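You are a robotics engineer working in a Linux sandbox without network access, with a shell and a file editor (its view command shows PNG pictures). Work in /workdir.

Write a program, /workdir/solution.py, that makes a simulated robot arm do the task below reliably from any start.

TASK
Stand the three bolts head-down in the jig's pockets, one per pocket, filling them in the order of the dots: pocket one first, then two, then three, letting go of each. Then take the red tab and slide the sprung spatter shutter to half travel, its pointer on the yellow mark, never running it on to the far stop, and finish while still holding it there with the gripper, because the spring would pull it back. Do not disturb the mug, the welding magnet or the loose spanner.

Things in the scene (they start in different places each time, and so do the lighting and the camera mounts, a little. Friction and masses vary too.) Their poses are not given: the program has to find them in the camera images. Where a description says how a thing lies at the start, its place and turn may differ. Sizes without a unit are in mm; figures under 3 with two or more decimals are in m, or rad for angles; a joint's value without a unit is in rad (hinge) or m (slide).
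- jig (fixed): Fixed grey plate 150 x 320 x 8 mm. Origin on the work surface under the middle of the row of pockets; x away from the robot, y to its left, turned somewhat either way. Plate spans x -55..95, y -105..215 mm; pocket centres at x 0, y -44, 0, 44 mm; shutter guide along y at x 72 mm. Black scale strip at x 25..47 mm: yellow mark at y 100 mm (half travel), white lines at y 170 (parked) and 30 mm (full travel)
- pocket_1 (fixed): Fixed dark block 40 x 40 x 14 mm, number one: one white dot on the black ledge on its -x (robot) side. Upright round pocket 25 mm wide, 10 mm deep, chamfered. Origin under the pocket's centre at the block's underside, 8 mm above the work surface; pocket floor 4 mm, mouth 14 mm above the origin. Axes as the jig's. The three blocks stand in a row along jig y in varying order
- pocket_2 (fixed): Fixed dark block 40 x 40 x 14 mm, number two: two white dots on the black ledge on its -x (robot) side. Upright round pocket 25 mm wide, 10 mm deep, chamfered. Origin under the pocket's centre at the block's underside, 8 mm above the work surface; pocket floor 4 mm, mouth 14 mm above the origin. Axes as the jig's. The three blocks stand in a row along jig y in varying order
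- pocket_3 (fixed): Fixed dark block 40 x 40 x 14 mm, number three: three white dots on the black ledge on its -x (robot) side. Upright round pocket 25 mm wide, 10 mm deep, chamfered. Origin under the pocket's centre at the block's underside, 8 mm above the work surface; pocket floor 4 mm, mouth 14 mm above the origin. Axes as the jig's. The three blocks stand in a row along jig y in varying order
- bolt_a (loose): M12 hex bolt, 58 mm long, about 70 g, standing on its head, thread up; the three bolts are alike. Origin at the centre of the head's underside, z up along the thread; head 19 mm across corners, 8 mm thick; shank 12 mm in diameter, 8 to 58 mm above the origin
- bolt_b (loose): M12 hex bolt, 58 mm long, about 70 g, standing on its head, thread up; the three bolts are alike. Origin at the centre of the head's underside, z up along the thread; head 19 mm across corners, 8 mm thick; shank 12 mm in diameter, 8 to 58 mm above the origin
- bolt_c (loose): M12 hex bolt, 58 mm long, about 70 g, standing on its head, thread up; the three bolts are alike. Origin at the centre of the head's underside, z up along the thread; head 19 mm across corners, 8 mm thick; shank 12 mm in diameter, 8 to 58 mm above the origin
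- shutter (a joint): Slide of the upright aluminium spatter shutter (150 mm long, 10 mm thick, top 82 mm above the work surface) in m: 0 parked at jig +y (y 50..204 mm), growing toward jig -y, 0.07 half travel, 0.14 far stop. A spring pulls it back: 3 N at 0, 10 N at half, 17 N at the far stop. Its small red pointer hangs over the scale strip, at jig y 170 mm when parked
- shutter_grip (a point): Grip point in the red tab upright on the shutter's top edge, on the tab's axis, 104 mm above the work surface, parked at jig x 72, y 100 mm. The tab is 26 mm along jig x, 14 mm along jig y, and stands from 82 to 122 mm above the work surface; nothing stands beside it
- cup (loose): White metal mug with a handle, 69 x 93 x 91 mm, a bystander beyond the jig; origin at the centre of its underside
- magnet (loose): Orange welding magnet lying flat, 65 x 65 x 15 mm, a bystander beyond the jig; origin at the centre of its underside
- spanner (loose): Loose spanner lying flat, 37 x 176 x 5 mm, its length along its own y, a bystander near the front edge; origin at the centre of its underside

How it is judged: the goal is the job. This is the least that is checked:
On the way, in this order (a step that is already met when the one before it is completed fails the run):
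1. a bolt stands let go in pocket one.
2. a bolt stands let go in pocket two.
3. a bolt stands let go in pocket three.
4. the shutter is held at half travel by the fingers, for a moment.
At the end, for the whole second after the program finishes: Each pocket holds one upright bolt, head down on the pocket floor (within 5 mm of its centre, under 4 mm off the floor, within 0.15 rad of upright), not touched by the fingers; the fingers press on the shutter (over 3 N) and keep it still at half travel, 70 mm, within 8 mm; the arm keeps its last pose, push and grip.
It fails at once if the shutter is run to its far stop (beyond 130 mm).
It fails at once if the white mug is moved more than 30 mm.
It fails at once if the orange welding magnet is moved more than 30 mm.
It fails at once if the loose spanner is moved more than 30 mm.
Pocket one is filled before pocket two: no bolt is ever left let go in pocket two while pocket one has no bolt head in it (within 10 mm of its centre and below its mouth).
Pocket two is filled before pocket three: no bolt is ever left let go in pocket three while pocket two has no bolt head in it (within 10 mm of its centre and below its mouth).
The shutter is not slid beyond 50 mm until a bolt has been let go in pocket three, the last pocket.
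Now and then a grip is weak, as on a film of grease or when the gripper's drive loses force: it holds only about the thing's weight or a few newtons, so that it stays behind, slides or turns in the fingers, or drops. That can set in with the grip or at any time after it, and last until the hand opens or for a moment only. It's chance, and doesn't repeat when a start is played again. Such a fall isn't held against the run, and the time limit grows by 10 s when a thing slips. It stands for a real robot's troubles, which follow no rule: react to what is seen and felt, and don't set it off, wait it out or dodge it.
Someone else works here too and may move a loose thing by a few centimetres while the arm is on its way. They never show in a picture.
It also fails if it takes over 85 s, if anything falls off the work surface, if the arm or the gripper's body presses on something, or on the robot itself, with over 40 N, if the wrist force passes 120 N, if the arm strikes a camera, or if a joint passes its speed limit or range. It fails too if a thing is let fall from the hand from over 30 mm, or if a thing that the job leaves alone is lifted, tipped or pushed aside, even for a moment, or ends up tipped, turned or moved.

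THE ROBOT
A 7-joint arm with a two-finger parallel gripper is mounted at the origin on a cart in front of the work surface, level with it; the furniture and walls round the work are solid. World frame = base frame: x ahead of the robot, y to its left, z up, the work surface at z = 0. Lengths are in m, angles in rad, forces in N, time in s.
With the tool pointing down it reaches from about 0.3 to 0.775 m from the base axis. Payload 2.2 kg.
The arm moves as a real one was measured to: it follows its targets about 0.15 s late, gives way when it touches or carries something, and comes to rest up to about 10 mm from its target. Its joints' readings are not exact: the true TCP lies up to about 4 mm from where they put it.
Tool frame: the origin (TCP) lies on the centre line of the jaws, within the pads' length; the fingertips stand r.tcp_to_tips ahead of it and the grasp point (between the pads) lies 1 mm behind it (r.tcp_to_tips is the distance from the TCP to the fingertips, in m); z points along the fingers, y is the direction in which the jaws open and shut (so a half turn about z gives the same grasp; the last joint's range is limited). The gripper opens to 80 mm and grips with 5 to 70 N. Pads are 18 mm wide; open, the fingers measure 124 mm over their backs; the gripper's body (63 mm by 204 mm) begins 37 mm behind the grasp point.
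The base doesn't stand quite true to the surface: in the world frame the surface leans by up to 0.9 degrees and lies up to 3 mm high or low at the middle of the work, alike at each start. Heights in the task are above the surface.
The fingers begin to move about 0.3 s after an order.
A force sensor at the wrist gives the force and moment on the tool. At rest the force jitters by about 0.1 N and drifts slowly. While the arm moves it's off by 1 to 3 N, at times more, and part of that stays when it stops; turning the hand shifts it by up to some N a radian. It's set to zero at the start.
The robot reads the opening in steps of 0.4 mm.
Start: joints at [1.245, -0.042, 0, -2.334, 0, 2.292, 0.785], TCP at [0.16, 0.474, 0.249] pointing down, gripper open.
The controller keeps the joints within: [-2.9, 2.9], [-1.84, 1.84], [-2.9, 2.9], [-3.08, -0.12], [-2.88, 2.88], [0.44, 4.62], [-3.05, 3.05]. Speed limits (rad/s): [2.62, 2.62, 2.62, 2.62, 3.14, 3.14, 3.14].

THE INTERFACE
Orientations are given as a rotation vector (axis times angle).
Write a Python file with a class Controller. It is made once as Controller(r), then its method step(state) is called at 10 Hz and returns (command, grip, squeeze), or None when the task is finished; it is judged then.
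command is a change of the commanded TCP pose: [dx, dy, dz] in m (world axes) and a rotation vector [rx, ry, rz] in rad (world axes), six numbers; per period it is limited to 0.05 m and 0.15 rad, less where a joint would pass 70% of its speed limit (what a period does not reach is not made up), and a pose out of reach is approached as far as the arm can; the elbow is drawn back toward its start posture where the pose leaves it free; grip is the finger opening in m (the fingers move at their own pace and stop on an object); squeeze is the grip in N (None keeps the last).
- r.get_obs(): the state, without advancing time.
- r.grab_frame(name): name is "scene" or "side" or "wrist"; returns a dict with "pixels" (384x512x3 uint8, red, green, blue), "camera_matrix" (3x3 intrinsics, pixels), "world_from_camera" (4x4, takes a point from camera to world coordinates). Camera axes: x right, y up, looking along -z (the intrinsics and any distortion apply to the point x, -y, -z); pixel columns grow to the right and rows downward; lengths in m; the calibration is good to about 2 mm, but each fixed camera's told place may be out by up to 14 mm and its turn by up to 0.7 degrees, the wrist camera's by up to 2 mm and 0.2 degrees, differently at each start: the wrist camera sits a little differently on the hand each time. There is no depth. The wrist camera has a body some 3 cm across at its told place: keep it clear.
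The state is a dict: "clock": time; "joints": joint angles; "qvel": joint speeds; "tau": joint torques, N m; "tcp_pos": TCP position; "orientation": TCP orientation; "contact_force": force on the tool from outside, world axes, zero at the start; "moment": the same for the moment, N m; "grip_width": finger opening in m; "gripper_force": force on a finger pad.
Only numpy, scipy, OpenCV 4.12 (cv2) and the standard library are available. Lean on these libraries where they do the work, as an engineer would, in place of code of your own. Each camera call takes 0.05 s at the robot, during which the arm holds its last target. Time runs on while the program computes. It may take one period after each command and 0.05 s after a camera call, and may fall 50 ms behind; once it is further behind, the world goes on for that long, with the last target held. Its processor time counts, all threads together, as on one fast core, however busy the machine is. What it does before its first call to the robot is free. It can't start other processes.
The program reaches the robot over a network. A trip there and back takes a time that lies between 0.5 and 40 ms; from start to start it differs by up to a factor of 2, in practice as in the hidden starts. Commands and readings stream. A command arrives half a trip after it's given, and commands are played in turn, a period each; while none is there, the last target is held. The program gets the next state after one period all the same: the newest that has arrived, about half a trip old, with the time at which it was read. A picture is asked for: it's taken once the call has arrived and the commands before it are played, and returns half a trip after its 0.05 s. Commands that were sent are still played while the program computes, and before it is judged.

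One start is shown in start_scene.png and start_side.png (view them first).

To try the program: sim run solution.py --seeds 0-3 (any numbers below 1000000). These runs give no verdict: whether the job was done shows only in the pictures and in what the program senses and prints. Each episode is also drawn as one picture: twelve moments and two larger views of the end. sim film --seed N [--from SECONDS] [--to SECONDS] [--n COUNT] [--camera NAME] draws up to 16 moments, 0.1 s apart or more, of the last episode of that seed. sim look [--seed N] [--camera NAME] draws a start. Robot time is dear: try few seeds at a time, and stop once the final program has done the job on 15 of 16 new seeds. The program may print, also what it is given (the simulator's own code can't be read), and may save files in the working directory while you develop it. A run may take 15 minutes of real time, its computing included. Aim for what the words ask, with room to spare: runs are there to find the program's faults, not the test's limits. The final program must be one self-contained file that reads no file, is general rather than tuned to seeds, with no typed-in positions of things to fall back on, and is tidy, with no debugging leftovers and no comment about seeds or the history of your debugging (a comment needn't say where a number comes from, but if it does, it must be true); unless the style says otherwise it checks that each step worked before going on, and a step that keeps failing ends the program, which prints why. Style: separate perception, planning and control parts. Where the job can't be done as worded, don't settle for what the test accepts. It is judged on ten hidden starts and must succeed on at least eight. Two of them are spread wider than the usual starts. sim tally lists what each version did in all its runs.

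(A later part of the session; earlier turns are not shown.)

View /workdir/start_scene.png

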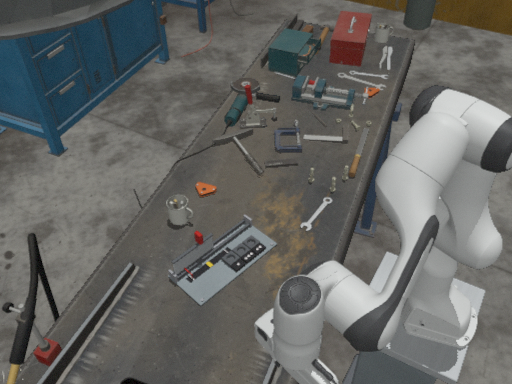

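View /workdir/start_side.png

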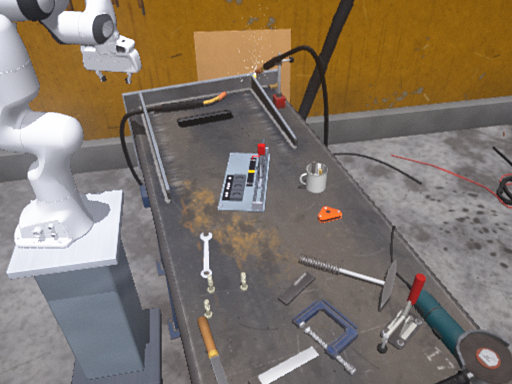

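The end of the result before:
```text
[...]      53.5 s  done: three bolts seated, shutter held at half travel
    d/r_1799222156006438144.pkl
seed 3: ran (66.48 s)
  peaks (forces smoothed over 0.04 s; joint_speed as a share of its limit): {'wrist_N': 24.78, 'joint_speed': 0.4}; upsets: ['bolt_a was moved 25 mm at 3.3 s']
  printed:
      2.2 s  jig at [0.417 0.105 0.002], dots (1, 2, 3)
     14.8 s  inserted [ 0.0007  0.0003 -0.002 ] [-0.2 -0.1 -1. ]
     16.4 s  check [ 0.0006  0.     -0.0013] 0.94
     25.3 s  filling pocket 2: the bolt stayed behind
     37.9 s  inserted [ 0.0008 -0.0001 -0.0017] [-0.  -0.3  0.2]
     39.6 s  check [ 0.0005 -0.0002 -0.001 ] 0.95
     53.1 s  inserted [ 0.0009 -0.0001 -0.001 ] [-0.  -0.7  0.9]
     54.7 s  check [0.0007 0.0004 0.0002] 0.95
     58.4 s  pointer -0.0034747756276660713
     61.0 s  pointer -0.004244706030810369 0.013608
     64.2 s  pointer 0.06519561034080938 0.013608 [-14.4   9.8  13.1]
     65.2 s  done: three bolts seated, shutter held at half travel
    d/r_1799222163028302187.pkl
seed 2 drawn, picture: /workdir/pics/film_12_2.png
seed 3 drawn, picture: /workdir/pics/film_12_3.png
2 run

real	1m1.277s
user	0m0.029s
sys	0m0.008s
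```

```bash
cd /workdir; python3 show.py 8144 3 17 t | cut -c1-130;  python3 show.py 2187 56 66 t b.png | cut -c1-150 | awk 'NR%2'; python3 show.py 2187 22 30 c c.png
```

View /workdir/pics/film_12_3.png

View /workdir/b.png

View /workdir/c.png

```text
3.02 [556.3 -79.1 240. ] [-5.2 55.2 -1.5] [-6.8  1.8 65. ] [ -0.5   1.8   2.5  11.3  -0.5 -11.8] [-0.4  0.8 -0.5] 40.1 0.0
3.12 [ 559.6 -111.2  240. ] [-8.1 71.2  0.1] [-6.9 -0.1 73.1] [ -0.5   1.8   2.5  11.6  -0.4 -11.7] [-0.3  1.8 -0.1] 40.1 0.0
3.22 [ 562.9 -143.3  240. ] [-10.6  77.1   2.1] [-7.5 -2.8 76. ] [ -0.5   1.8   2.5  11.8  -0.4 -11.5] [-0.8 -1.1 -0.5] 40.1 0.0
3.32 [ 566.2 -175.5  240. ] [-12.6  76.1   3.5] [-7.4 -5.2 75. ] [ -0.4   1.9   2.4  11.9  -0.3 -11.4] [ 0.4 -1.9  0.2] 40.1 0.0
3.42 [ 569.2 -204.9  240. ] [-14.1  71.5   4.1] [-7.3 -6.6 70.7] [ -0.3   1.9   2.4  12.   -0.2 -11.3] [-1.  -0.5  0.9] 40.1 0.0
3.52 [ 571.4 -226.3  240. ] [-14.  61.   4.] [-7.6 -7.1 59.3] [ -0.2   2.    2.3  12.1  -0.1 -11.1] [0.7 1.3 1.3] 40.1 0.0
3.62 [ 572.5 -237.1  240. ] [-12.3  42.2   3.7] [-8.2 -6.9 38.5] [ -0.1   2.    2.3  12.2  -0.  -11. ] [-2.1 -2.4  0.4] 40.1 0.0
3.72 [ 572.7 -239.7  240. ] [-10.   19.8   3.1] [-8.6 -5.1 14. ] [  0.1   2.1   2.2  12.4   0.1 -10.7] [-0.6 -2.8  1.2] 40.1 0.0
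3.82 [ 572.7 -239.7  240. ] [-7.7  3.2  1.9] [-8.1 -1.6 -4.2] [  0.4   2.3   2.1  12.7   0.2 -10.2] [-1.  -1.6  1. ] 40.1 0.0
3.92 [ 572.7 -239.7  240. ] [-4.9 -2.1  0.6] [ -6.    2.  -10.5] [ 0.8  2.6  2.1 13.3 -0.  -9.1] [-0.9 -0.9  0.1] 40.1 0.0
4.02 [ 571.5 -240.4  238. ] [-1.   0.4  1.8] [-2.2  3.4 -6.3] [ 1.   2.4  2.1 13.2 -0.6 -8.4] [-0.5 -0.1 -0.9] 40.1 0.0
4.17 [ 566.8 -243.1  229.9] [6.  6.3 9.7] [ 3.9  1.9 -1. ] [ 1.   1.7  2.2 12.4 -1.  -8.2] [-1.2 -0.1  0.2] 40.1 0.0
4.27 [ 557.2 -248.4  213.9] [15.1 11.1 24.8] [ 7.1  2.4 -2.5] [ 1.   1.2  2.3 11.  -1.5 -7.7] [0.3 0.1 0.6] 40.1 0.0
4.37 [ 544.  -255.7  191.7] [25.1 16.  42.5] [10.4  4.8 -8.4] [ 1.   0.9  2.2  9.5 -2.1 -6.5] [-1.3  0.3  1.1] 40.1 0.0
4.47 [ 529.7 -263.7  167.6] [32.2 18.7 54.7] [ 11.4   8.6 -13.6] [ 0.9  0.8  2.1  8.7 -2.8 -5.6] [-1.   1.7  1.9] 40.1 0.0
4.57 [ 515.3 -271.6  143.5] [34.5 18.6 58.4] [  9.6  14.8 -15.2] [ 0.9  0.8  2.1  8.4 -3.3 -5. ] [1.1 0.7 0.2] 40.1 0.0
4.67 [ 502.1 -278.9  121.3] [32.5 16.6 54.9] [  5.1  21.7 -14.1] [ 1.   0.9  2.2  8.2 -4.  -4.6] [ 0.3 -0.   2. ] 40.1 0.0
4.77 [ 492.5 -284.3  105.2] [26.3 13.5 44.9] [  2.4  25.3 -12.7] [ 1.1  1.   2.3  8.2 -4.6 -4.3] [0.3 0.4 0.1] 40.1 0.0
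4.87 [ 487.8 -286.9   97.2] [16.6  9.  29.3] [  1.7  25.  -11.3] [ 1.2  1.   2.4  8.1 -5.3 -3.9] [-0.9 -0.4 -0.8] 40.1 0.0
4.97 [ 486.6 -287.6   95.2] [ 6.3  4.2 12.5] [ 1.7 22.2 -9.8] [ 1.3  1.1  2.6  8.  -6.2 -3.6] [-2.9 -1.4 -1.3] 40.1 0.0
5.07 [ 486.6 -287.6   95.2] [-0.1  1.3  0.8] [ 1.9 17.4 -7.7] [ 1.6  1.1  2.9  7.9 -7.4 -3. ] [-1.8 -0.8 -1.9] 40.1 0.0
5.17 [ 486.6 -287.6   95.2] [-1.4  0.7 -3.2] [ 1.9 11.2 -5.9] [ 1.8  1.1  3.5  7.7 -8.9 -2.2] [-1.5 -0.8 -1. ] 40.1 0.0
5.27 [ 486.6 -287.6   94.4] [ 0.1  1.2 -2.6] [ 2.1  4.5 -5. ] [ 1.7  0.7  4.2  7.2 -9.3 -1.3] [-0.5 -0.4 -0. ] 40.1 0.0
5.42 [ 486.6 -287.6   91.4] [1.6 2.2 1.1] [ 3.8 -1.4 -4.2] [ 1.3  0.3  4.8  6.3 -9.1 -0.4] [-1.3  0.1  0. ] 40.1 0.0
5.52 [ 486.8 -287.7   85.3] [1.7 2.1 7.8] [ 5.5 -3.7 -5.2] [ 0.9 -0.2  5.1  5.1 -8.2  0.7] [-1.1 -0.4  0.7] 40.1 0.0
5.62 [ 487.  -287.8   77. ] [ 1.4  2.1 15.9] [ 7.9 -5.3 -6.8] [ 0.5 -0.5  5.1  3.5 -7.1  2.1] [-0.8 -0.5  0.2] 40.1 0.0
5.72 [ 487.  -287.8   67.9] [ 0.9  2.2 23.6] [10.5 -6.9 -8.3] [ 0.3 -0.9  4.5  1.6 -5.9  3.7] [-0.5 -0.6  0.9] 40.1 0.0
5.82 [ 487.  -287.8   58.8] [ 0.4  2.1 28. ] [11.5 -7.6 -8.8] [ 0.2 -1.2  3.6 -0.2 -4.7  5. ] [-0.3 -0.4  0. ] 40.1 0.0
5.92 [ 487.  -287.8   50.4] [-0.6  2.3 27.3] [10.9 -6.3 -8.6] [ 0.3 -1.5  2.8 -1.6 -3.9  6.1] [-1.  -1.7  0.6] 40.1 0.0
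6.02 [ 487.  -287.8   44.3] [-1.9  2.6 22.1] [ 9.2 -4.6 -8.1] [ 0.5 -1.9  2.4 -2.8 -3.3  7.1] [-1.  -0.2 -0.2] 40.1 0.0
6.12 [ 487.  -287.8   41.3] [-2.7  2.9 14.2] [ 7.1 -3.7 -7.5] [ 0.9 -2.2  2.2 -3.7 -2.8  8.1] [-1.2 -0.3 -0.6] 40.1 0.0
6.22 [ 487.  -287.8   40.5] [-2.4  2.6  6.6] [ 5.  -3.7 -5.9] [ 1.2 -2.7  2.2 -4.5 -2.3  9. ] [-0.7 -0.5 -0.6] 40.1 0.0
6.32 [ 487.  -287.8   40.5] [-1.5  1.8  1.6] [ 3.2 -4.2 -3.3] [ 1.5 -3.   2.3 -5.1 -1.5  9.6] [-0.9 -0.3 -0.4] 40.1 0.0
6.42 [ 487.  -287.8   40.5] [-0.6  0.7 -0.2] [ 1.5 -4.3  0.7] [ 1.7 -3.1  2.4 -5.4 -0.6  9.5] [-0.7 -0.5 -0.6] 40.1 0.0
6.52 [ 487.  -287.8   40.5] [ 0.2 -0.5  0.2] [-1.6 -4.5  6.4] [ 1.6 -3.   2.4 -5.   0.4  8.1] [-0.8 -0.8 -0. ] 40.1 0.0
6.62 [ 487.  -287.8   40.5] [ 0.8 -1.4  0.9] [-5.1 -4.2 12.3] [ 1.4 -2.7  2.2 -3.9  1.3  5.4] [-0.9 -1.  -0.1] 40.1 0.0
6.72 [ 487.  -287.8   40.5] [ 1.1 -1.3  1. ] [-6.9 -2.6 11.8] [ 1.2 -2.4  2.  -2.4  1.9  2.8] [-0.2 -0.1 -0.3] 40.1 0.0
6.82 [ 487.  -287.8   40.5] [ 1.2 -0.5  0.8] [-6.6 -0.3  7. ] [ 0.9 -2.3  1.8 -0.9  1.9  1.2] [0.1 0.  0.3] 40.1 0.0
6.92 [ 487.  -287.8   40.5] [1.3 0.5 0.6] [-4.4  0.1  1.7] [ 0.6 -2.4  1.7  0.1  1.9  0.9] [-0.5 -0.3  0.6] 40.1 0.0
7.02 [ 487.  -287.8   40.5] [1.3 0.9 0.3] [-1.  -0.7 -1.6] [ 0.4 -2.6  1.6  0.3  2.1  1.2] [-0.4 -0.3  0.2] 40.1 0.0
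7.12 [ 487.  -287.8   40.5] [ 0.8  0.5 -0. ] [ 2.5 -1.9 -4. ] [ 0.3 -2.7  1.6 -0.6  2.6  2.2] [-0.3 -0.3  0.1] 40.1 0.0
7.28 [ 487.  -287.8   40.5] [ 0.  -0.4 -0.4] [ 5.7 -2.7 -4.1] [ 0.3 -2.6  1.7 -1.8  3.2  3.1] [-0.8 -0.8  0.7] 40.1 0.0
7.38 [ 487.  -287.8   40.5] [-0.2 -0.7 -0.5] [ 4.8 -1.8 -0.5] [ 0.3 -2.4  1.8 -2.9  3.6  3.2] [-1.  -0.3  0.1] 40.1 0.0
7.47 [ 487.  -287.8   40.5] [-0.2 -0.8 -0.5] [1.7 0.4 3.6] [ 0.4 -2.2  1.9 -3.3  3.5  2.4] [-1.  -0.5  0.2] 40.1 0.0
7.58 [ 487.  -287.8   40.5] [-0.3 -0.9 -0.5] [-2.4  3.4  3.5] [ 0.4 -2.   2.  -2.7  2.8  1.6] [-0.5 -0.3  0.1] 33.6 0.0
7.67 [ 487.  -287.8   40.5] [-0.4 -0.9 -0.5] [-5.4  5.4  2.2] [ 0.5 -1.8  2.1 -1.5  1.6  1.2] [-0.6 -0.6  0.1] 24.2 0.0
7.78 [ 487.  -287.8   40.5] [-0.1 -0.5 -0.5] [-5.7  5.7  0.7] [ 0.5 -1.7  2.2 -0.3  0.3  1. ] [-0.8 -0.1 -0.2] 14.4 0.0
7.88 [ 487.  -287.8   40.5] [ 0.3  0.2 -0.5] [-4.4  5.   1.3] [ 0.5 -1.8  2.4  0.7 -0.8  0.7] [-1.1 -0.9  1. ] 10.2 40.0
7.97 [ 487.  -287.8   42.2] [ 0.5  0.6 -2.2] [-0.9  2.9 -0.1] [ 0.4 -1.9  2.5  0.4 -1.1  1.1] [-0.9 -0.6  0.7] 10.2 40.0
8.12 [ 487.  -287.8   47.2] [ 0.3  0.3 -7.1] [ 5.  -0.7 -4.3] [ 0.3 -1.9  2.6 -0.7 -1.   2. ] [-0.5 -0.1 -0.3] 10.2 40.0
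8.22 [ 487.  -287.8   53.9] [  0.6  -0.3 -12.8] [ 5.9 -3.2 -5.7] [ 0.2 -1.9  2.7 -2.  -0.3  3.2] [-1.1 -0.6 -1. ] 10.2 40.0
8.32 [ 487.  -287.8   58.9] [  1.4  -0.7 -14.4] [ 3.1 -4.  -0.1] [-0.1 -1.7  2.7 -2.6  0.5  3.2] [-0.7 -0.1 -1.1] 10.2 40.0
8.43 [ 487.  -287.8   60.5] [ 2.1 -0.9 -9.9] [ 0.6 -3.1  3.5] [-0.5 -1.6  2.8 -2.7  1.   2.6] [ 0.1 -1.1 -0.8] 10.2 40.0
8.53 [ 487.  -287.8   60.5] [ 2.3 -0.7 -2.8] [-0.9 -2.   3. ] [-0.9 -1.4  2.6 -2.5  1.4  2.1] [ 0.3 -0.8 -0.4] 10.2 40.0
8.62 [ 485.9 -286.4   60.5] [ 2.6 -1.4  2.3] [-1.  -0.7  2.1] [-1.1 -1.5  1.9 -2.2  1.5  1.7] [-0.4 -0.7 -0.5] 10.2 40.0
8.78 [ 481.8 -280.9   60.6] [ 4.4 -5.6  3.2] [-0.9  2.2  0.9] [-0.9 -1.8  1.2 -2.   1.   1.5] [-0.6 -0.7 -1. ] 10.2 40.0
8.88 [ 473.4 -270.    60.6] [ 11.  -15.7   1.9] [ 0.3  5.5 -0. ] [-0.5 -2.1  0.8 -2.1 -0.1  1.5] [-0.6 -0.5 -0.5] 10.2 40.0
8.98 [ 461.9 -254.9   60.6] [ 20.2 -28.8  -0.4] [ 0.9  6.9 -1.1] [-0.2 -2.   0.8 -2.2 -1.3  1.7] [-0.7 -1.4 -0.3] 10.2 40.0
9.08 [ 449.4 -238.4   60.7] [ 28.2 -38.5  -3.5] [ 3.8  8.2 -1.3] [-0.4 -1.8  1.3 -2.9 -2.2  1.8] [ 0.1 -1.8 -1.2] 10.2 40.0
9.23 [ 436.9 -221.9   60.7] [ 29.6 -36.2  -6.4] [7.8 9.4 0.7] [-0.7 -1.6  1.8 -3.4 -2.9  1.7] [ 0.1  0.8 -1.8] 10.2 40.0
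9.33 [ 424.4 -205.4   60.8] [ 33.9 -40.3  -5.6] [8.1 8.8 1.3] [-0.8 -1.6  2.  -3.8 -3.3  1.7] [ 0.7 -1.1 -0.5] 10.2 40.0
9.43 [ 411.9 -188.9   60.8] [ 35.  -41.4  -5.2] [ 8.6 10.2  1.8] [-1.  -1.6  2.2 -4.2 -3.7  1.6] [1.6 0.9 0.5] 10.2 40.0
9.53 [ 400.1 -172.3   60.9] [ 33.7 -40.7  -5. ] [ 8.5 11.6  2.5] [-1.1 -1.6  2.4 -4.5 -4.2  1.5] [ 0.3 -0.8 -1.6] 10.2 40.0
9.69 [ 405.  -152.2   60.9] [  9.4 -35.9  -3.7] [ 6.  10.5  3.5] [-1.2 -1.7  2.6 -4.7 -4.7  1.3] [-0.1 -0.4 -1.1] 10.2 40.0
9.79 [ 409.9 -132.1   61. ] [ -4.3 -45.5  -2.2] [4.  8.1 2.6] [-1.3 -1.8  2.7 -4.9 -5.1  1.2] [-1.7 -2.4 -0.8] 10.2 40.0
9.89 [ 414.9 -112.    61.1] [-13.3 -50.2  -1.2] [2.5 6.1 3.4] [-1.2 -1.7  2.7 -5.  -5.3  1.1] [-1.8 -1.7 -1.3] 10.2 40.0
9.99 [419.8 -91.9  61.2] [-14.2 -48.5   0.4] [1.4 2.2 6.6] [-1.1 -1.8  2.7 -5.1 -5.4  0.7] [-2.1  0.2  0.9] 10.2 40.0
10.14 [424.4 -73.5  61.3] [-10.3 -35.    1.5] [ 0.8 -0.7  9.5] [-1.1 -2.   2.6 -5.1 -5.3  0.3] [-0.2  1.1 -0.9] 10.2 40.0
10.24 [427.7 -60.1  61.3] [-10.6 -35.3   1.4] [-0.1 -0.6  7.5] [-1.1 -2.2  2.5 -5.1 -5.3 -0. ] [-1.5 -2.1 -0.1] 10.2 40.0
10.34 [429.3 -53.4  61.3] [ -9.1 -27.1   1.4] [-0.9 -0.8  6.1] [-1.  -2.3  2.5 -5.1 -5.3 -0.3] [-0.4 -1.  -0.2] 10.2 40.0
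10.44 [429.7 -51.7  61.4] [ -6.6 -12.1   1.4] [-0.4 -0.9  6.1] [-0.7 -2.5  2.4 -5.1 -5.2 -0.7] [-0.8  0.4 -0.7] 10.2 40.0
10.59 [429.7 -51.7  63.6] [-4.   2.2 -0.5] [-0.1 -2.3  4.1] [-0.4 -2.9  2.2 -5.  -5.  -1.2] [-0.7  0.8 -0.6] 10.2 40.0
10.69 [429.7 -51.7  68.1] [-3.   2.8 -4.6] [-0.4 -3.9  1.5] [ 0.1 -3.5  1.8 -5.  -4.3 -1.4] [-0.2  0.1 -0.5] 10.2 40.0
10.79 [429.7 -51.7  70.4] [-1.5  2.5 -6. ] [-0.7 -6.1  1.3] [ 0.4 -4.   1.5 -4.8 -3.  -1.7] [-0.8 -0.5 -0.8] 10.2 40.0
10.89 [429.7 -51.7  70.4] [-0.1  1.9 -4.3] [-0.9 -6.   0.4] [ 0.4 -4.4  1.5 -4.6 -1.8 -1.8] [-0.9 -0.3 -0.1] 10.2 40.0
10.99 [429.7 -51.7  70.4] [ 0.8  0.7 -1.4] [-1.  -5.4 -2. ] [ 0.3 -4.6  1.5 -4.4 -0.6 -1.3] [-0.1 -0.4 -0.5] 10.2 40.0
11.09 [429.7 -51.7  70.4] [ 0.8 -0.6  0.7] [-1.  -4.2 -5. ] [ 0.1 -4.4  1.4 -4.2  0.2 -0.3] [-1.1 -0.3 -0.3] 10.2 40.0
11.19 [430.6 -52.   70.4] [-0.5 -1.2  1.2] [-0.9 -2.3 -6.5] [ 0.1 -4.1  1.2 -4.   0.5  1.2] [-0.7 -0.5 -0.2] 10.2 40.0
11.35 [434.1 -52.8  70.4] [-4.4 -0.5  1. ] [-0.6 -0.1 -6.2] [ 0.1 -3.8  0.9 -3.9  0.5  2.6] [-0.7 -0.3 -0.5] 10.2 40.0
11.45 [441.  -54.5  70.4] [-11.5   1.2   0.9] [-0.5  0.6 -5.3] [ 0.2 -3.5  0.7 -3.8  0.4  3.8] [-0.9 -0.5 -0.8] 10.2 40.0
11.55 [450.6 -56.7  70.4] [-20.    3.4   1.1] [-0.6  0.2 -4. ] [ 0.6 -3.3  0.5 -3.7  0.4  4.7] [-1.1 -0.2 -0.3] 10.2 40.0
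11.65 [461.  -59.2  70.5] [-25.9   5.3   1.4] [-0.8 -1.7 -2.4] [ 1.1 -3.2  0.2 -3.6  0.7  5.2] [-1.4 -0.6 -0.9] 10.2 40.0
11.75 [471.5 -61.8  70.5] [-28.1   6.6   2.1] [-1.1 -4.2 -1.1] [ 1.5 -3.3 -0.1 -3.4  1.2  5.4] [-0.5  0.3 -0.2] 10.2 40.0
11.85 [481.9 -64.3  70.5] [-28.1   6.9   2.6] [-1.3 -5.8 -0.4] [ 1.8 -3.4 -0.4 -3.3  1.9  5.6] [-0.2 -1.4  0.4] 10.2 40.0
11.95 [491.5 -66.5  70.6] [-26.7   6.1   2.4] [-1.4 -6.  -0.5] [ 2.  -3.4 -0.6 -3.1  2.5  5.7] [-0.4 -0.4  1.3] 10.2 40.0
12.05 [498.4 -68.2  70.6] [-22.8   4.6   1.8] [-1.6 -5.2 -0.8] [ 2.1 -3.3 -0.8 -3.   3.   5.8] [-0.5 -0.6 -0.3] 10.2 40.0
12.15 [501.9 -69.   70.6] [-16.    2.6   1. ] [-1.7 -4.1 -1. ] [ 2.3 -3.2 -0.9 -2.8  3.5  6. ] [ 0.2  0.2 -1. ] 10.2 40.0
12.25 [502.8 -69.3  70.6] [-8.2  0.7  0.1] [-1.6 -2.5 -0.9] [ 2.3 -3.1 -0.9 -2.5  3.8  6.1] [ 0.7 -0.9 -0.9] 10.2 40.0
12.35 [502.8 -69.3  70.3] [-2.2 -0.6 -0.8] [-1.2 -0.1 -0.6] [ 2.3 -2.9 -0.8 -2.3  3.9  6.2] [-0.  -0.5 -0.4] 10.2 40.0
12.45 [502.8 -69.3  69.3] [ 0.6 -1.  -0.9] [-0.9  2.4 -0.1] [ 2.1 -2.7 -0.3 -2.2  3.4  6.3] [-0.2 -0.5 -0.7] 10.2 40.0
12.55 [502.8 -69.3  67.9] [ 1.3 -1.1 -0.3] [-0.8  3.2  0.2] [ 1.8 -2.4  0.3 -2.   2.7  6.2] [-0.5 -0.9 -0.9] 10.2 40.0
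12.65 [502.8 -69.3  66.9] [ 1.1 -1.1  0.3] [-0.6  4.   0.7] [ 1.6 -2.2  0.9 -1.8  1.8  6.1] [-0.8 -0.5 -0.5] 10.2 40.0
12.75 [502.8 -69.3  66.6] [ 0.8 -1.   0.1] [-0.5  5.   0.7] [ 1.4 -1.9  1.3 -1.7  0.7  5.9] [-0.3 -0.2 -0.4] 10.2 40.0
12.85 [502.8 -69.3  66.6] [ 0.4 -1.  -0.7] [-0.3  6.5  0.7] [ 1.3 -1.7  1.6 -1.7 -0.7  5.7] [-0.8  0.1 -0.3] 10.2 40.0
12.95 [502.8 -69.3  66.6] [-0.1 -0.9 -1.1] [-0.1  7.4  0.7] [ 1.3 -1.5  1.9 -1.7 -2.3  5.6] [-0.6 -0.8 -0.6] 10.2 40.0
13.05 [502.8 -69.3  66.6] [-0.  -0.9 -1.1] [-0.3  6.4  0.7] [ 1.3 -1.3  2.1 -1.6 -3.7  5.4] [-0.6 -0.1 -0.6] 10.2 40.0
13.15 [502.8 -69.3  66.6] [ 0.3 -1.  -1. ] [-0.5  4.6  0.7] [ 1.2 -1.1  2.3 -1.5 -4.8  5.3] [-0.4 -0.4 -0.5] 10.2 40.0
13.25 [502.8 -69.3  66.6] [ 0.6 -1.  -0.7] [-0.7  2.9  0.7] [ 1.1 -0.9  2.5 -1.3 -5.4  5.1] [-0.9  0.  -0.3] 10.2 40.0
13.35 [502.8 -69.3  66.6] [ 0.5 -1.  -0.1] [-0.9  1.5  0.8] [ 1.  -0.7  2.5 -1.1 -5.7  4.9] [-0.8 -0.4 -1.1] 10.2 40.0
13.45 [502.8 -69.3  66.6] [ 0.3 -1.   0.4] [-1.1  0.7  0.8] [ 0.9 -0.5  2.4 -0.9 -5.9  4.8] [-1.1 -0.5 -0.7] 10.2 40.0
13.55 [502.8 -69.3  66.6] [-0.  -0.9  0.7] [-1.1  0.1  0.9] [ 0.9 -0.3  2.2 -0.6 -5.9  4.6] [-0.8 -0.4 -0.9] 10.2 40.0
13.65 [502.8 -69.3  66.4] [-0.2 -0.7  0.8] [-1.  -0.1  1.2] [ 1.  -0.1  2.2 -0.4 -5.9  4.3] [-0.6 -0.4 -0.5] 10.2 40.0
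13.80 [502.8 -69.3  65.8] [-0.4 -0.4  1.3] [-0.9 -0.2  1.5] [ 1.1 -0.1  2.2 -0.2 -5.8  4. ] [-0.8 -0.5 -0.7] 10.2 40.0
13.90 [502.8 -69.3  64.4] [-0.4 -0.3  2.6] [-0.8 -0.2  1.6] [ 1.2  0.   2.2 -0.  -5.8  3.6] [-0.4 -0.3 -0.8] 10.2 40.0
14.00 [502.8 -69.3  62.6] [-0.5 -0.3  4.4] [-0.8 -0.1  1.7] [ 1.3  0.1  2.2  0.1 -5.8  3.2] [-0.6 -0.6 -0.8] 10.2 40.0
14.10 [502.8 -69.3  60.6] [-0.6 -0.2  5.9] [-0.7  0.3  1.8] [ 1.4  0.1  2.2  0.3 -5.8  2.9] [-0.1 -0.6 -0.3] 10.2 40.0
14.20 [502.8 -69.3  58.6] [-0.9 -0.1  6. ] [-0.6  0.4  1.8] [ 1.6  0.1  2.2  0.4 -5.9  2.5] [-0.8 -0.7 -0.5] 10.2 40.0
14.30 [502.8 -69.3  56.6] [-1.2 -0.   5.6] [-0.5  0.1  1.9] [ 1.9  0.2  2.2  0.5 -5.9  2. ] [-0.2  0.1 -0.8] 10.2 40.0
14.40 [502.8 -69.3  54.6] [-1.3  0.1  5.3] [-0.5 -0.4  2.1] [ 2.2  0.1  2.2  0.6 -5.9  1.6] [-0.5 -0.8 -1.1] 10.2 40.0
14.50 [502.8 -69.3  52.8] [-1.2  0.3  5.2] [-0.5 -0.7  2.4] [ 2.4  0.1  2.2  0.7 -5.7  1.1] [-0.7 -0.7 -0.7] 10.2 40.0
14.60 [502.8 -69.3  51.4] [-0.9  0.4  4.7] [-0.4 -0.9  2.7] [ 2.6 -0.   2.2  0.8 -5.5  0.5] [-0.8 -0.1 -0.4] 10.2 40.0
14.70 [502.8 -69.3  50.8] [-0.6  0.4  3.6] [-0.3 -0.9  2.7] [ 2.7 -0.1  2.2  0.9 -5.3 -0.1] [-0.5 -0.2 -0.2] 10.2 40.0
14.80 [502.8 -69.3  50.6] [-0.3  0.4  2.1] [-0.3 -0.7  2.7] [ 2.8 -0.2  2.2  0.9 -5.2 -0.6] [-1.  -0.4 -0.7] 10.2 40.0
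14.90 [502.8 -69.3  50.6] [0.3 0.3 1.2] [-0.3 -1.6  2.7] [ 2.7 -0.3  2.2  1.  -4.8 -1.2] [-0.6 -0.4 -0.2] 10.2 40.0
15.00 [502.8 -69.3  50.6] [0.6 0.3 1.2] [-0.3 -1.9  2.6] [ 2.6 -0.3  2.2  1.1 -4.4 -1.8] [-0.9 -0.1  0.2] 10.2 40.0
15.10 [502.8 -69.3  50.6] [0.6 0.3 1.2] [-0.3 -2.   2.6] [ 2.5 -0.4  2.2  1.2 -4.  -2.4] [-1.1 -0.   0.3] 10.2 40.0
15.20 [502.8 -69.3  50.6] [0.6 0.3 1.2] [-0.3 -2.   2.4] [ 2.3 -0.4  2.   1.2 -3.6 -2.9] [-0.9 -0.1  0.1] 10.2 40.0
15.30 [502.8 -69.3  50.6] [0.6 0.3 1.2] [-0.2 -2.   2.2] [ 2.2 -0.5  1.7  1.3 -3.1 -3.4] [-0.9 -0.2  0.2] 10.2 40.0
15.40 [502.8 -69.3  50.6] [0.6 0.3 1.2] [-0.1 -2.   2.1] [ 2.  -0.5  1.4  1.3 -2.7 -3.8] [-1.  -0.3  0.6] 10.2 40.0
15.50 [502.8 -69.3  50.6] [0.6 0.3 1.2] [-0.1 -1.9  1.8] [ 1.9 -0.6  1.2  1.3 -2.3 -4.2] [-1.  -0.1  0.8] 10.2 40.0
15.60 [502.8 -69.3  50.6] [0.5 0.3 1. ] [-0.1 -1.6  1.4] [ 1.8 -0.6  0.9  1.3 -1.9 -4.5] [-1.1 -0.4  0.2] 16.3 0.0
15.70 [502.8 -69.3  50.6] [0.3 0.3 0.6] [ 0.1 -0.7  1. ] [ 1.7 -0.7  0.8  1.3 -1.8 -4.8] [-0.6 -0.2  0.4] 21.9 0.0
15.80 [502.8 -69.3  50.6] [0.  0.3 0.1] [0.2 0.2 0.6] [ 1.7 -0.8  0.8  1.2 -1.8 -4.9] [-0.6 -0.1  0.4] 23.1 0.0
15.90 [502.8 -69.3  51.4] [-0.1  0.4 -1. ] [0.3 0.7 0.3] [ 1.8 -0.9  0.8  1.2 -2.  -5. ] [-0.6  0.  -0.1] 23.1 0.0
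16.00 [502.8 -69.3  54.8] [-0.1  0.4 -4.4] [0.3 0.8 0.1] [ 1.8 -0.9  0.9  1.1 -2.1 -5. ] [-1.  -0.2 -0.2] 23.1 0.0
16.10 [502.8 -69.3  61.4] [  0.    0.3 -10.9] [0.3 0.4 0. ] [ 1.8 -1.   1.   1.1 -2.2 -5. ] [-1.  -0.   0.1] 23.1 0.0
16.20 [502.8 -69.3  70.6] [  0.7   0.2 -18.8] [-0.  -1.5  0. ] [ 1.6 -1.1  1.3  1.1 -1.9 -5. ] [-0.9 -0.5 -0.7] 23.1 0.0
16.30 [502.8 -69.3  80.6] [  1.7   0.1 -24.2] [-0.4 -2.9  0. ] [ 1.3 -1.1  1.6  1.1 -1.4 -5. ] [-0.2  0.1  0. ] 23.1 0.0
16.40 [502.8 -69.3  89.8] [  3.1  -0.2 -25.1] [-0.8 -3.7  0. ] [ 0.9 -1.   1.9  1.2 -0.9 -5. ] [ 0.1 -0.7 -0.5] 23.1 0.0
16.50 [502.8 -69.3  96.4] [  4.3  -0.5 -20.9] [-1.2 -3.7 -0. ] [ 0.4 -1.   2.   1.4 -0.4 -5. ] [-0.1 -1.2 -0.3] 23.1 0.0
16.60 [502.8 -69.3  99.8] [  4.4  -0.6 -13. ] [-1.5 -2.8 -0.1] [-0.2 -0.9  1.8  1.6 -0.1 -5. ] [-0.5 -1.2  0.5] 23.1 0.0
16.70 [502.8 -69.3 100.6] [ 3.1 -0.5 -4.6] [-1.6 -1.4 -0.1] [-0.6 -0.8  1.4  1.8  0.1 -5. ] [-1.5 -0.3  0.7] 23.1 0.0
16.80 [503.9 -71.2 102.1] [ 0.1  1.7 -0.2] [-1.7  0.  -0.1] [-0.7 -0.8  0.8  2.1 -0.  -5. ] [-1.3 -0.7  0.5] 23.1 0.0
16.96 [508.6 -78.9 107.9] [-7.1  9.7 -4.3] [-1.4  2.4 -0.1] [-0.4 -0.8  0.2  2.4 -0.5 -4.9] [-1. -0. -0.] 23.1 0.0
7 8.0 [ 0.1 -0.5 38.9] [   -4.8     1.5 -1000. ] 0.86 10.2 40.0
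8 8.7 [ 1.2 -0.6 36.7] [ -19.3    1.5 -999.8] 0.75 10.2 40.0
9 9.1 [ 0.6 -0.5 38. ] [ -16.1    1.5 -999.9] 0.74 10.2 40.0
10 9.6 [ 0.2 -0.5 39.1] [   -9.5     1.5 -1000. ] 0.85 10.2 40.0
11 10.0 [ 0.1 -0.4 39.2] [ -10.2    1.5 -999.9] 0.88 10.2 40.0
12 10.5 [ 0.  -0.3 39.3] [ -13.7    1.5 -999.9] 0.89 10.2 40.0
13 11.2 [-0.2 -0.3 39.3] [   -9.7     1.5 -1000. ] 0.89 10.2 40.0
14 13.7 [-0.3 -0.3 39.6] [ -11.3    1.5 -999.9] 0.88 10.2 40.0
56.02 [433.9 164.7 155.5] [-11.2  -6.9   1.1] [   4.4   -5.3 -347.3] [-0.9  2.1  0.3  6.1  1.4  9.9] [ 0.5 -0.7  1.3] 45.0 0.0
56.23 [441.1 170.9 155.5] [-10.7  -6.3   0.1] [   5.5   -3.7 -346.2] [-0.8  2.   0.3  6.   1.5 11.4] [0.3 0.3 0.3] 45.0 0.0
56.42 [448.3 177.2 155.5] [-10.3  -6.7   0.3] [   6.7   -2.5 -346. ] [-0.7  2.   0.3  5.8  1.7 12.9] [-1.3  0.   0.2] 45.0 0.0
56.62 [455.5 183.4 155.5] [-10.1  -7.6   0.4] [   7.9   -1.2 -346.2] [-0.7  2.   0.3  5.6  1.7 14.3] [-1.8  0.7  0. ] 45.0 0.0
56.83 [462.7 189.6 155.5] [-10.5  -6.6   0.4] [   9.6    0.6 -345.3] [-0.7  2.   0.3  5.3  1.8 15.8] [-0.  -0.  -0.4] 45.0 0.0
57.02 [469.9 195.8 155.5] [-11.   -5.5   0.3] [  11.5    2.8 -344.9] [-0.6  1.9  0.3  5.   1.8 17.3] [-0.4 -0.4  0.3] 45.0 0.0
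57.23 [477.1 202.  155.5] [-11.4  -4.7   0.3] [  12.7    4.6 -344.4] [-0.5  1.8  0.2  4.6  1.7 18.7] [-1.1  0.   1.4] 45.0 0.0
57.42 [482.8 206.9 155.5] [-9.9 -3.6  0.2] [  11.9    4.9 -293.2] [-0.4  1.8  0.2  4.2  1.6 20.1] [-1.9 -0.7 -0.8] 45.0 0.0
57.62 [484.3 208.2 155.5] [-4.9  0.4 -0.1] [  11.4    5.2 -127.7] [-0.3  1.6  0.2  3.7  1.4 22.1] [-1.2 -0.2 -0.3] 45.0 0.0
57.83 [484.3 208.2 155.5] [-1.6  2.5 -1. ] [ 10.7   7.  -17.2] [-0.1  1.2  0.4  2.   0.3 24.9] [-1.3 -0.7 -0.4] 45.0 0.0
58.02 [484.3 208.2 155.5] [-1.1  2.6 -1. ] [ 9.9  7.5 10. ] [ 0.4  0.2  0.8 -2.2 -2.8 22.4] [-1.2 -0.3 -0.2] 45.0 0.0
58.23 [484.3 208.2 155.5] [-0.9  2.2 -1. ] [ 7.3  6.2 13.7] [ 0.8 -0.9  1.3 -5.7 -5.6 16.7] [-1.1  0.2  0.3] 45.0 0.0
58.48 [484.4 208.1 151.5] [-0.1  0.1  3. ] [ 3.4  4.6 13.6] [ 0.9 -1.   1.7 -7.5 -7.8 10.6] [-0.6  0.   0.1] 45.0 0.0
58.67 [484.9 207.8 136. ] [-0.8  0.3 17.9] [0.3 4.3 9.3] [ 0.9 -1.   1.7 -8.  -9.5  6.1] [-0.2 -0.   0.5] 45.0 0.0
58.88 [485.4 207.3 117.2] [-2.6  0.  24.7] [-2.5  5.5  4.1] [  1.4  -0.9   1.1  -7.4 -11.2   4.3] [-1.7 -0.6 -0.1] 45.0 0.0
59.08 [485.7 207.1 107.4] [-2.6 -0.8 13.1] [-2.8  5.3  0.8] [  1.9  -0.6   1.   -6.7 -12.6   3.9] [0.2 0.  0.5] 45.0 0.0
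59.27 [485.8 207.1 106.6] [-2.1 -1.  -0.9] [-1.1  2.1 -0.1] [  2.6  -0.3   2.   -6.2 -13.6   3.9] [-0.4  0.2 -1.2] 45.0 0.0
59.48 [485.8 207.1 106.6] [ 0.4  0.2 -1.2] [ 0.1 -3.9  0.6] [  2.8  -0.2   2.8  -6.1 -12.6   3.8] [-0.6 -0.1 -0.1] 45.0 0.0
59.67 [485.8 207.1 106.6] [2.8 1.3 0.7] [ 0.9 -8.1  1. ] [ 1.7 -0.7  2.6 -6.5 -9.2  3.4] [-0.6  0.1  0.5] 45.0 0.0
59.88 [485.8 207.1 106.6] [2.1 0.4 0.5] [-1.6 -3.5  0.3] [ 0.7 -1.   2.4 -6.1 -7.2  3.1] [-0.8  0.1 -0.1] 45.0 0.0
60.08 [485.8 207.1 106.6] [ 1.5 -0.1  1.5] [-3.3 -0.8  0. ] [-0.  -1.   1.9 -4.8 -6.6  3.1] [-0.8 -0.1  0.1] 45.0 0.0
60.27 [485.8 207.1 106.6] [ 0.  -0.7  1.3] [-4.1  0.8  0.3] [-0.2 -0.8  1.2 -3.1 -6.7  3. ] [-1.   0.5 -0.4] 45.0 0.0
60.48 [485.8 207.1 106.6] [-1.  -1.   0.5] [-3.7  3.2  1.1] [ 0.1 -0.3  0.9 -1.3 -7.9  2.6] [-0.9  0.1 -0.1] 45.0 0.0
60.67 [485.8 207.1 106.6] [-1.  -0.8  0.5] [-1.2  2.4  0.8] [ 0.6  0.1  0.7 -0.5 -9.1  2.2] [-0.3 -0.1 -0.4] 29.1 0.0
60.88 [485.8 207.1 106.6] [-0.8  0.5  0.4] [1.2 0.1 0.3] [ 1.   0.1  0.5 -0.7 -9.5  2.1] [-0.7 -3.6  5.1] 13.6 60.0
61.13 [485.9 204.7 106.6] [-0.9  2.9  0.4] [-0.2 -0.4  0.4] [ 1.3 -0.1  0.3 -0.7 -9.3  1.9] [-4.1 -0.4  7. ] 13.6 60.0
61.33 [486.4 195.4 106.6] [-1.3 12.   0.4] [1.  0.1 0.3] [ 1.7 -0.7  0.2 -0.9 -9.3  1.8] [-5.3  2.4  6.4] 13.6 60.0
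61.53 [487.  183.8 106.6] [-1.7 18.4  0.4] [-0.3  1.3  0. ] [ 2.  -2.3  0.  -1.1 -9.7  1.7] [-4.1  3.1  3.5] 13.6 60.0
61.73 [487.6 172.1 106.6] [-1.7 18.2  0.4] [-2.1  1.2  0. ] [  2.3  -3.6  -0.2  -0.5 -10.2   1.7] [-4.5  5.   2.6] 13.6 60.0
61.93 [488.2 160.5 106.6] [-1.7 18.4  0.4] [-1.   0.9  0.2] [  2.7  -4.9  -0.3  -0.  -10.5   1.7] [-4.3  6.3  2.8] 13.6 60.0
62.13 [488.8 148.8 106.6] [-1.8 18.3  0.4] [0.2 1.1 0.3] [  3.   -6.3  -0.4   0.  -10.8   1.6] [-4.7  7.5  2.6] 13.6 60.0
62.33 [489.2 139.6 106.6] [-1.7 15.9  0.4] [1.1 1.2 0.4] [  3.3  -7.6  -0.6  -0.3 -11.2   1.4] [-5.3  9.4  2.2] 13.6 60.0
62.53 [489.4 137.2 106.6] [-1.3  8.   0.4] [1.8 1.2 0.6] [  3.7  -9.   -0.7  -0.9 -11.7   1.2] [-4.6  9.2  2.8] 13.6 60.0
62.73 [489.4 137.2 106.6] [-1.1  3.4  0.4] [2.  0.6 1. ] [  4.2 -10.4  -0.9  -1.7 -12.    0.8] [-4.7  9.9  3. ] 13.6 60.0
62.93 [489.4 137.2 106.6] [-1.1  2.9  0.4] [1.9 0.5 0.9] [  4.7 -11.7  -1.1  -2.5 -12.2   0.4] [-6.  10.2  4.4] 13.6 60.0
63.13 [489.4 137.2 106.6] [-1.   2.   0.4] [1.4 0.5 0.8] [  5.1 -12.7  -1.3  -3.2 -12.4   0. ] [-7.9 10.   6.3] 13.6 60.0
63.33 [489.4 137.2 106.6] [-0.9  1.4  0.4] [1.1 0.6 0.8] [  5.5 -13.4  -1.4  -3.7 -12.6  -0.3] [-9.4  9.9  8.5] 13.6 60.0
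63.53 [489.4 137.2 106.6] [-0.9  1.2  0.4] [1.  0.6 0.7] [  5.9 -13.9  -1.6  -4.1 -12.9  -0.6] [-11.2   9.7  10.2] 13.6 60.0
63.73 [489.4 137.2 106.6] [-0.9  1.   0.4] [0.9 0.6 0.6] [  6.3 -14.4  -1.8  -4.5 -13.1  -0.9] [-12.1   9.6  11.4] 13.6 60.0
63.93 [489.4 137.2 106.6] [-0.8  0.9  0.4] [0.9 0.5 0.5] [  6.7 -14.8  -1.9  -4.9 -13.4  -1.1] [-13.4   9.6  12.4] 13.6 60.0
64.13 [489.4 137.2 106.6] [-0.8  0.8  0.4] [0.8 0.5 0.4] [  7.  -15.2  -2.1  -5.3 -13.6  -1.3] [-14.2   9.6  13.1] 13.6 60.0
64.38 [489.4 137.2 106.6] [-0.8  0.8  0.4] [0.8 0.6 0.3] [  7.4 -15.5  -2.3  -5.6 -13.9  -1.4] [-15.1   9.8  13.6] 13.6 60.0
64.58 [489.4 137.2 106.6] [-0.8  0.7  0.4] [0.7 0.5 0.3] [  7.7 -15.8  -2.4  -5.9 -14.1  -1.6] [-16.    9.6  14.6] 13.6 60.0
64.78 [489.4 137.2 106.6] [-0.8  0.5  0.4] [0.7 0.5 0.2] [  8.1 -16.   -2.6  -6.2 -14.3  -1.7] [-16.7   9.5  15. ] 13.6 60.0
64.98 [489.4 137.2 106.6] [-0.7  0.3  0.4] [0.7 0.6 0.1] [  8.4 -16.2  -2.7  -6.5 -14.6  -1.7] [-16.9   9.5  15.4] 13.6 60.0
65.18 [489.4 137.2 106.6] [-0.7  0.2  0.4] [ 0.7  0.6 -0.1] [  8.6 -16.3  -2.8  -6.7 -14.7  -1.8] [-17.2   9.5  15.7] 13.6 60.0
19 22.1 [ 1.4 -0.3 39.6] [   -6.1    -4.  -1000. ] 0.87 10.6 22.4
20 22.8 [ 5.4 -1.3 44.2] [ -17.9   -4.  -999.8] 0.68 10.6 3.0
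```

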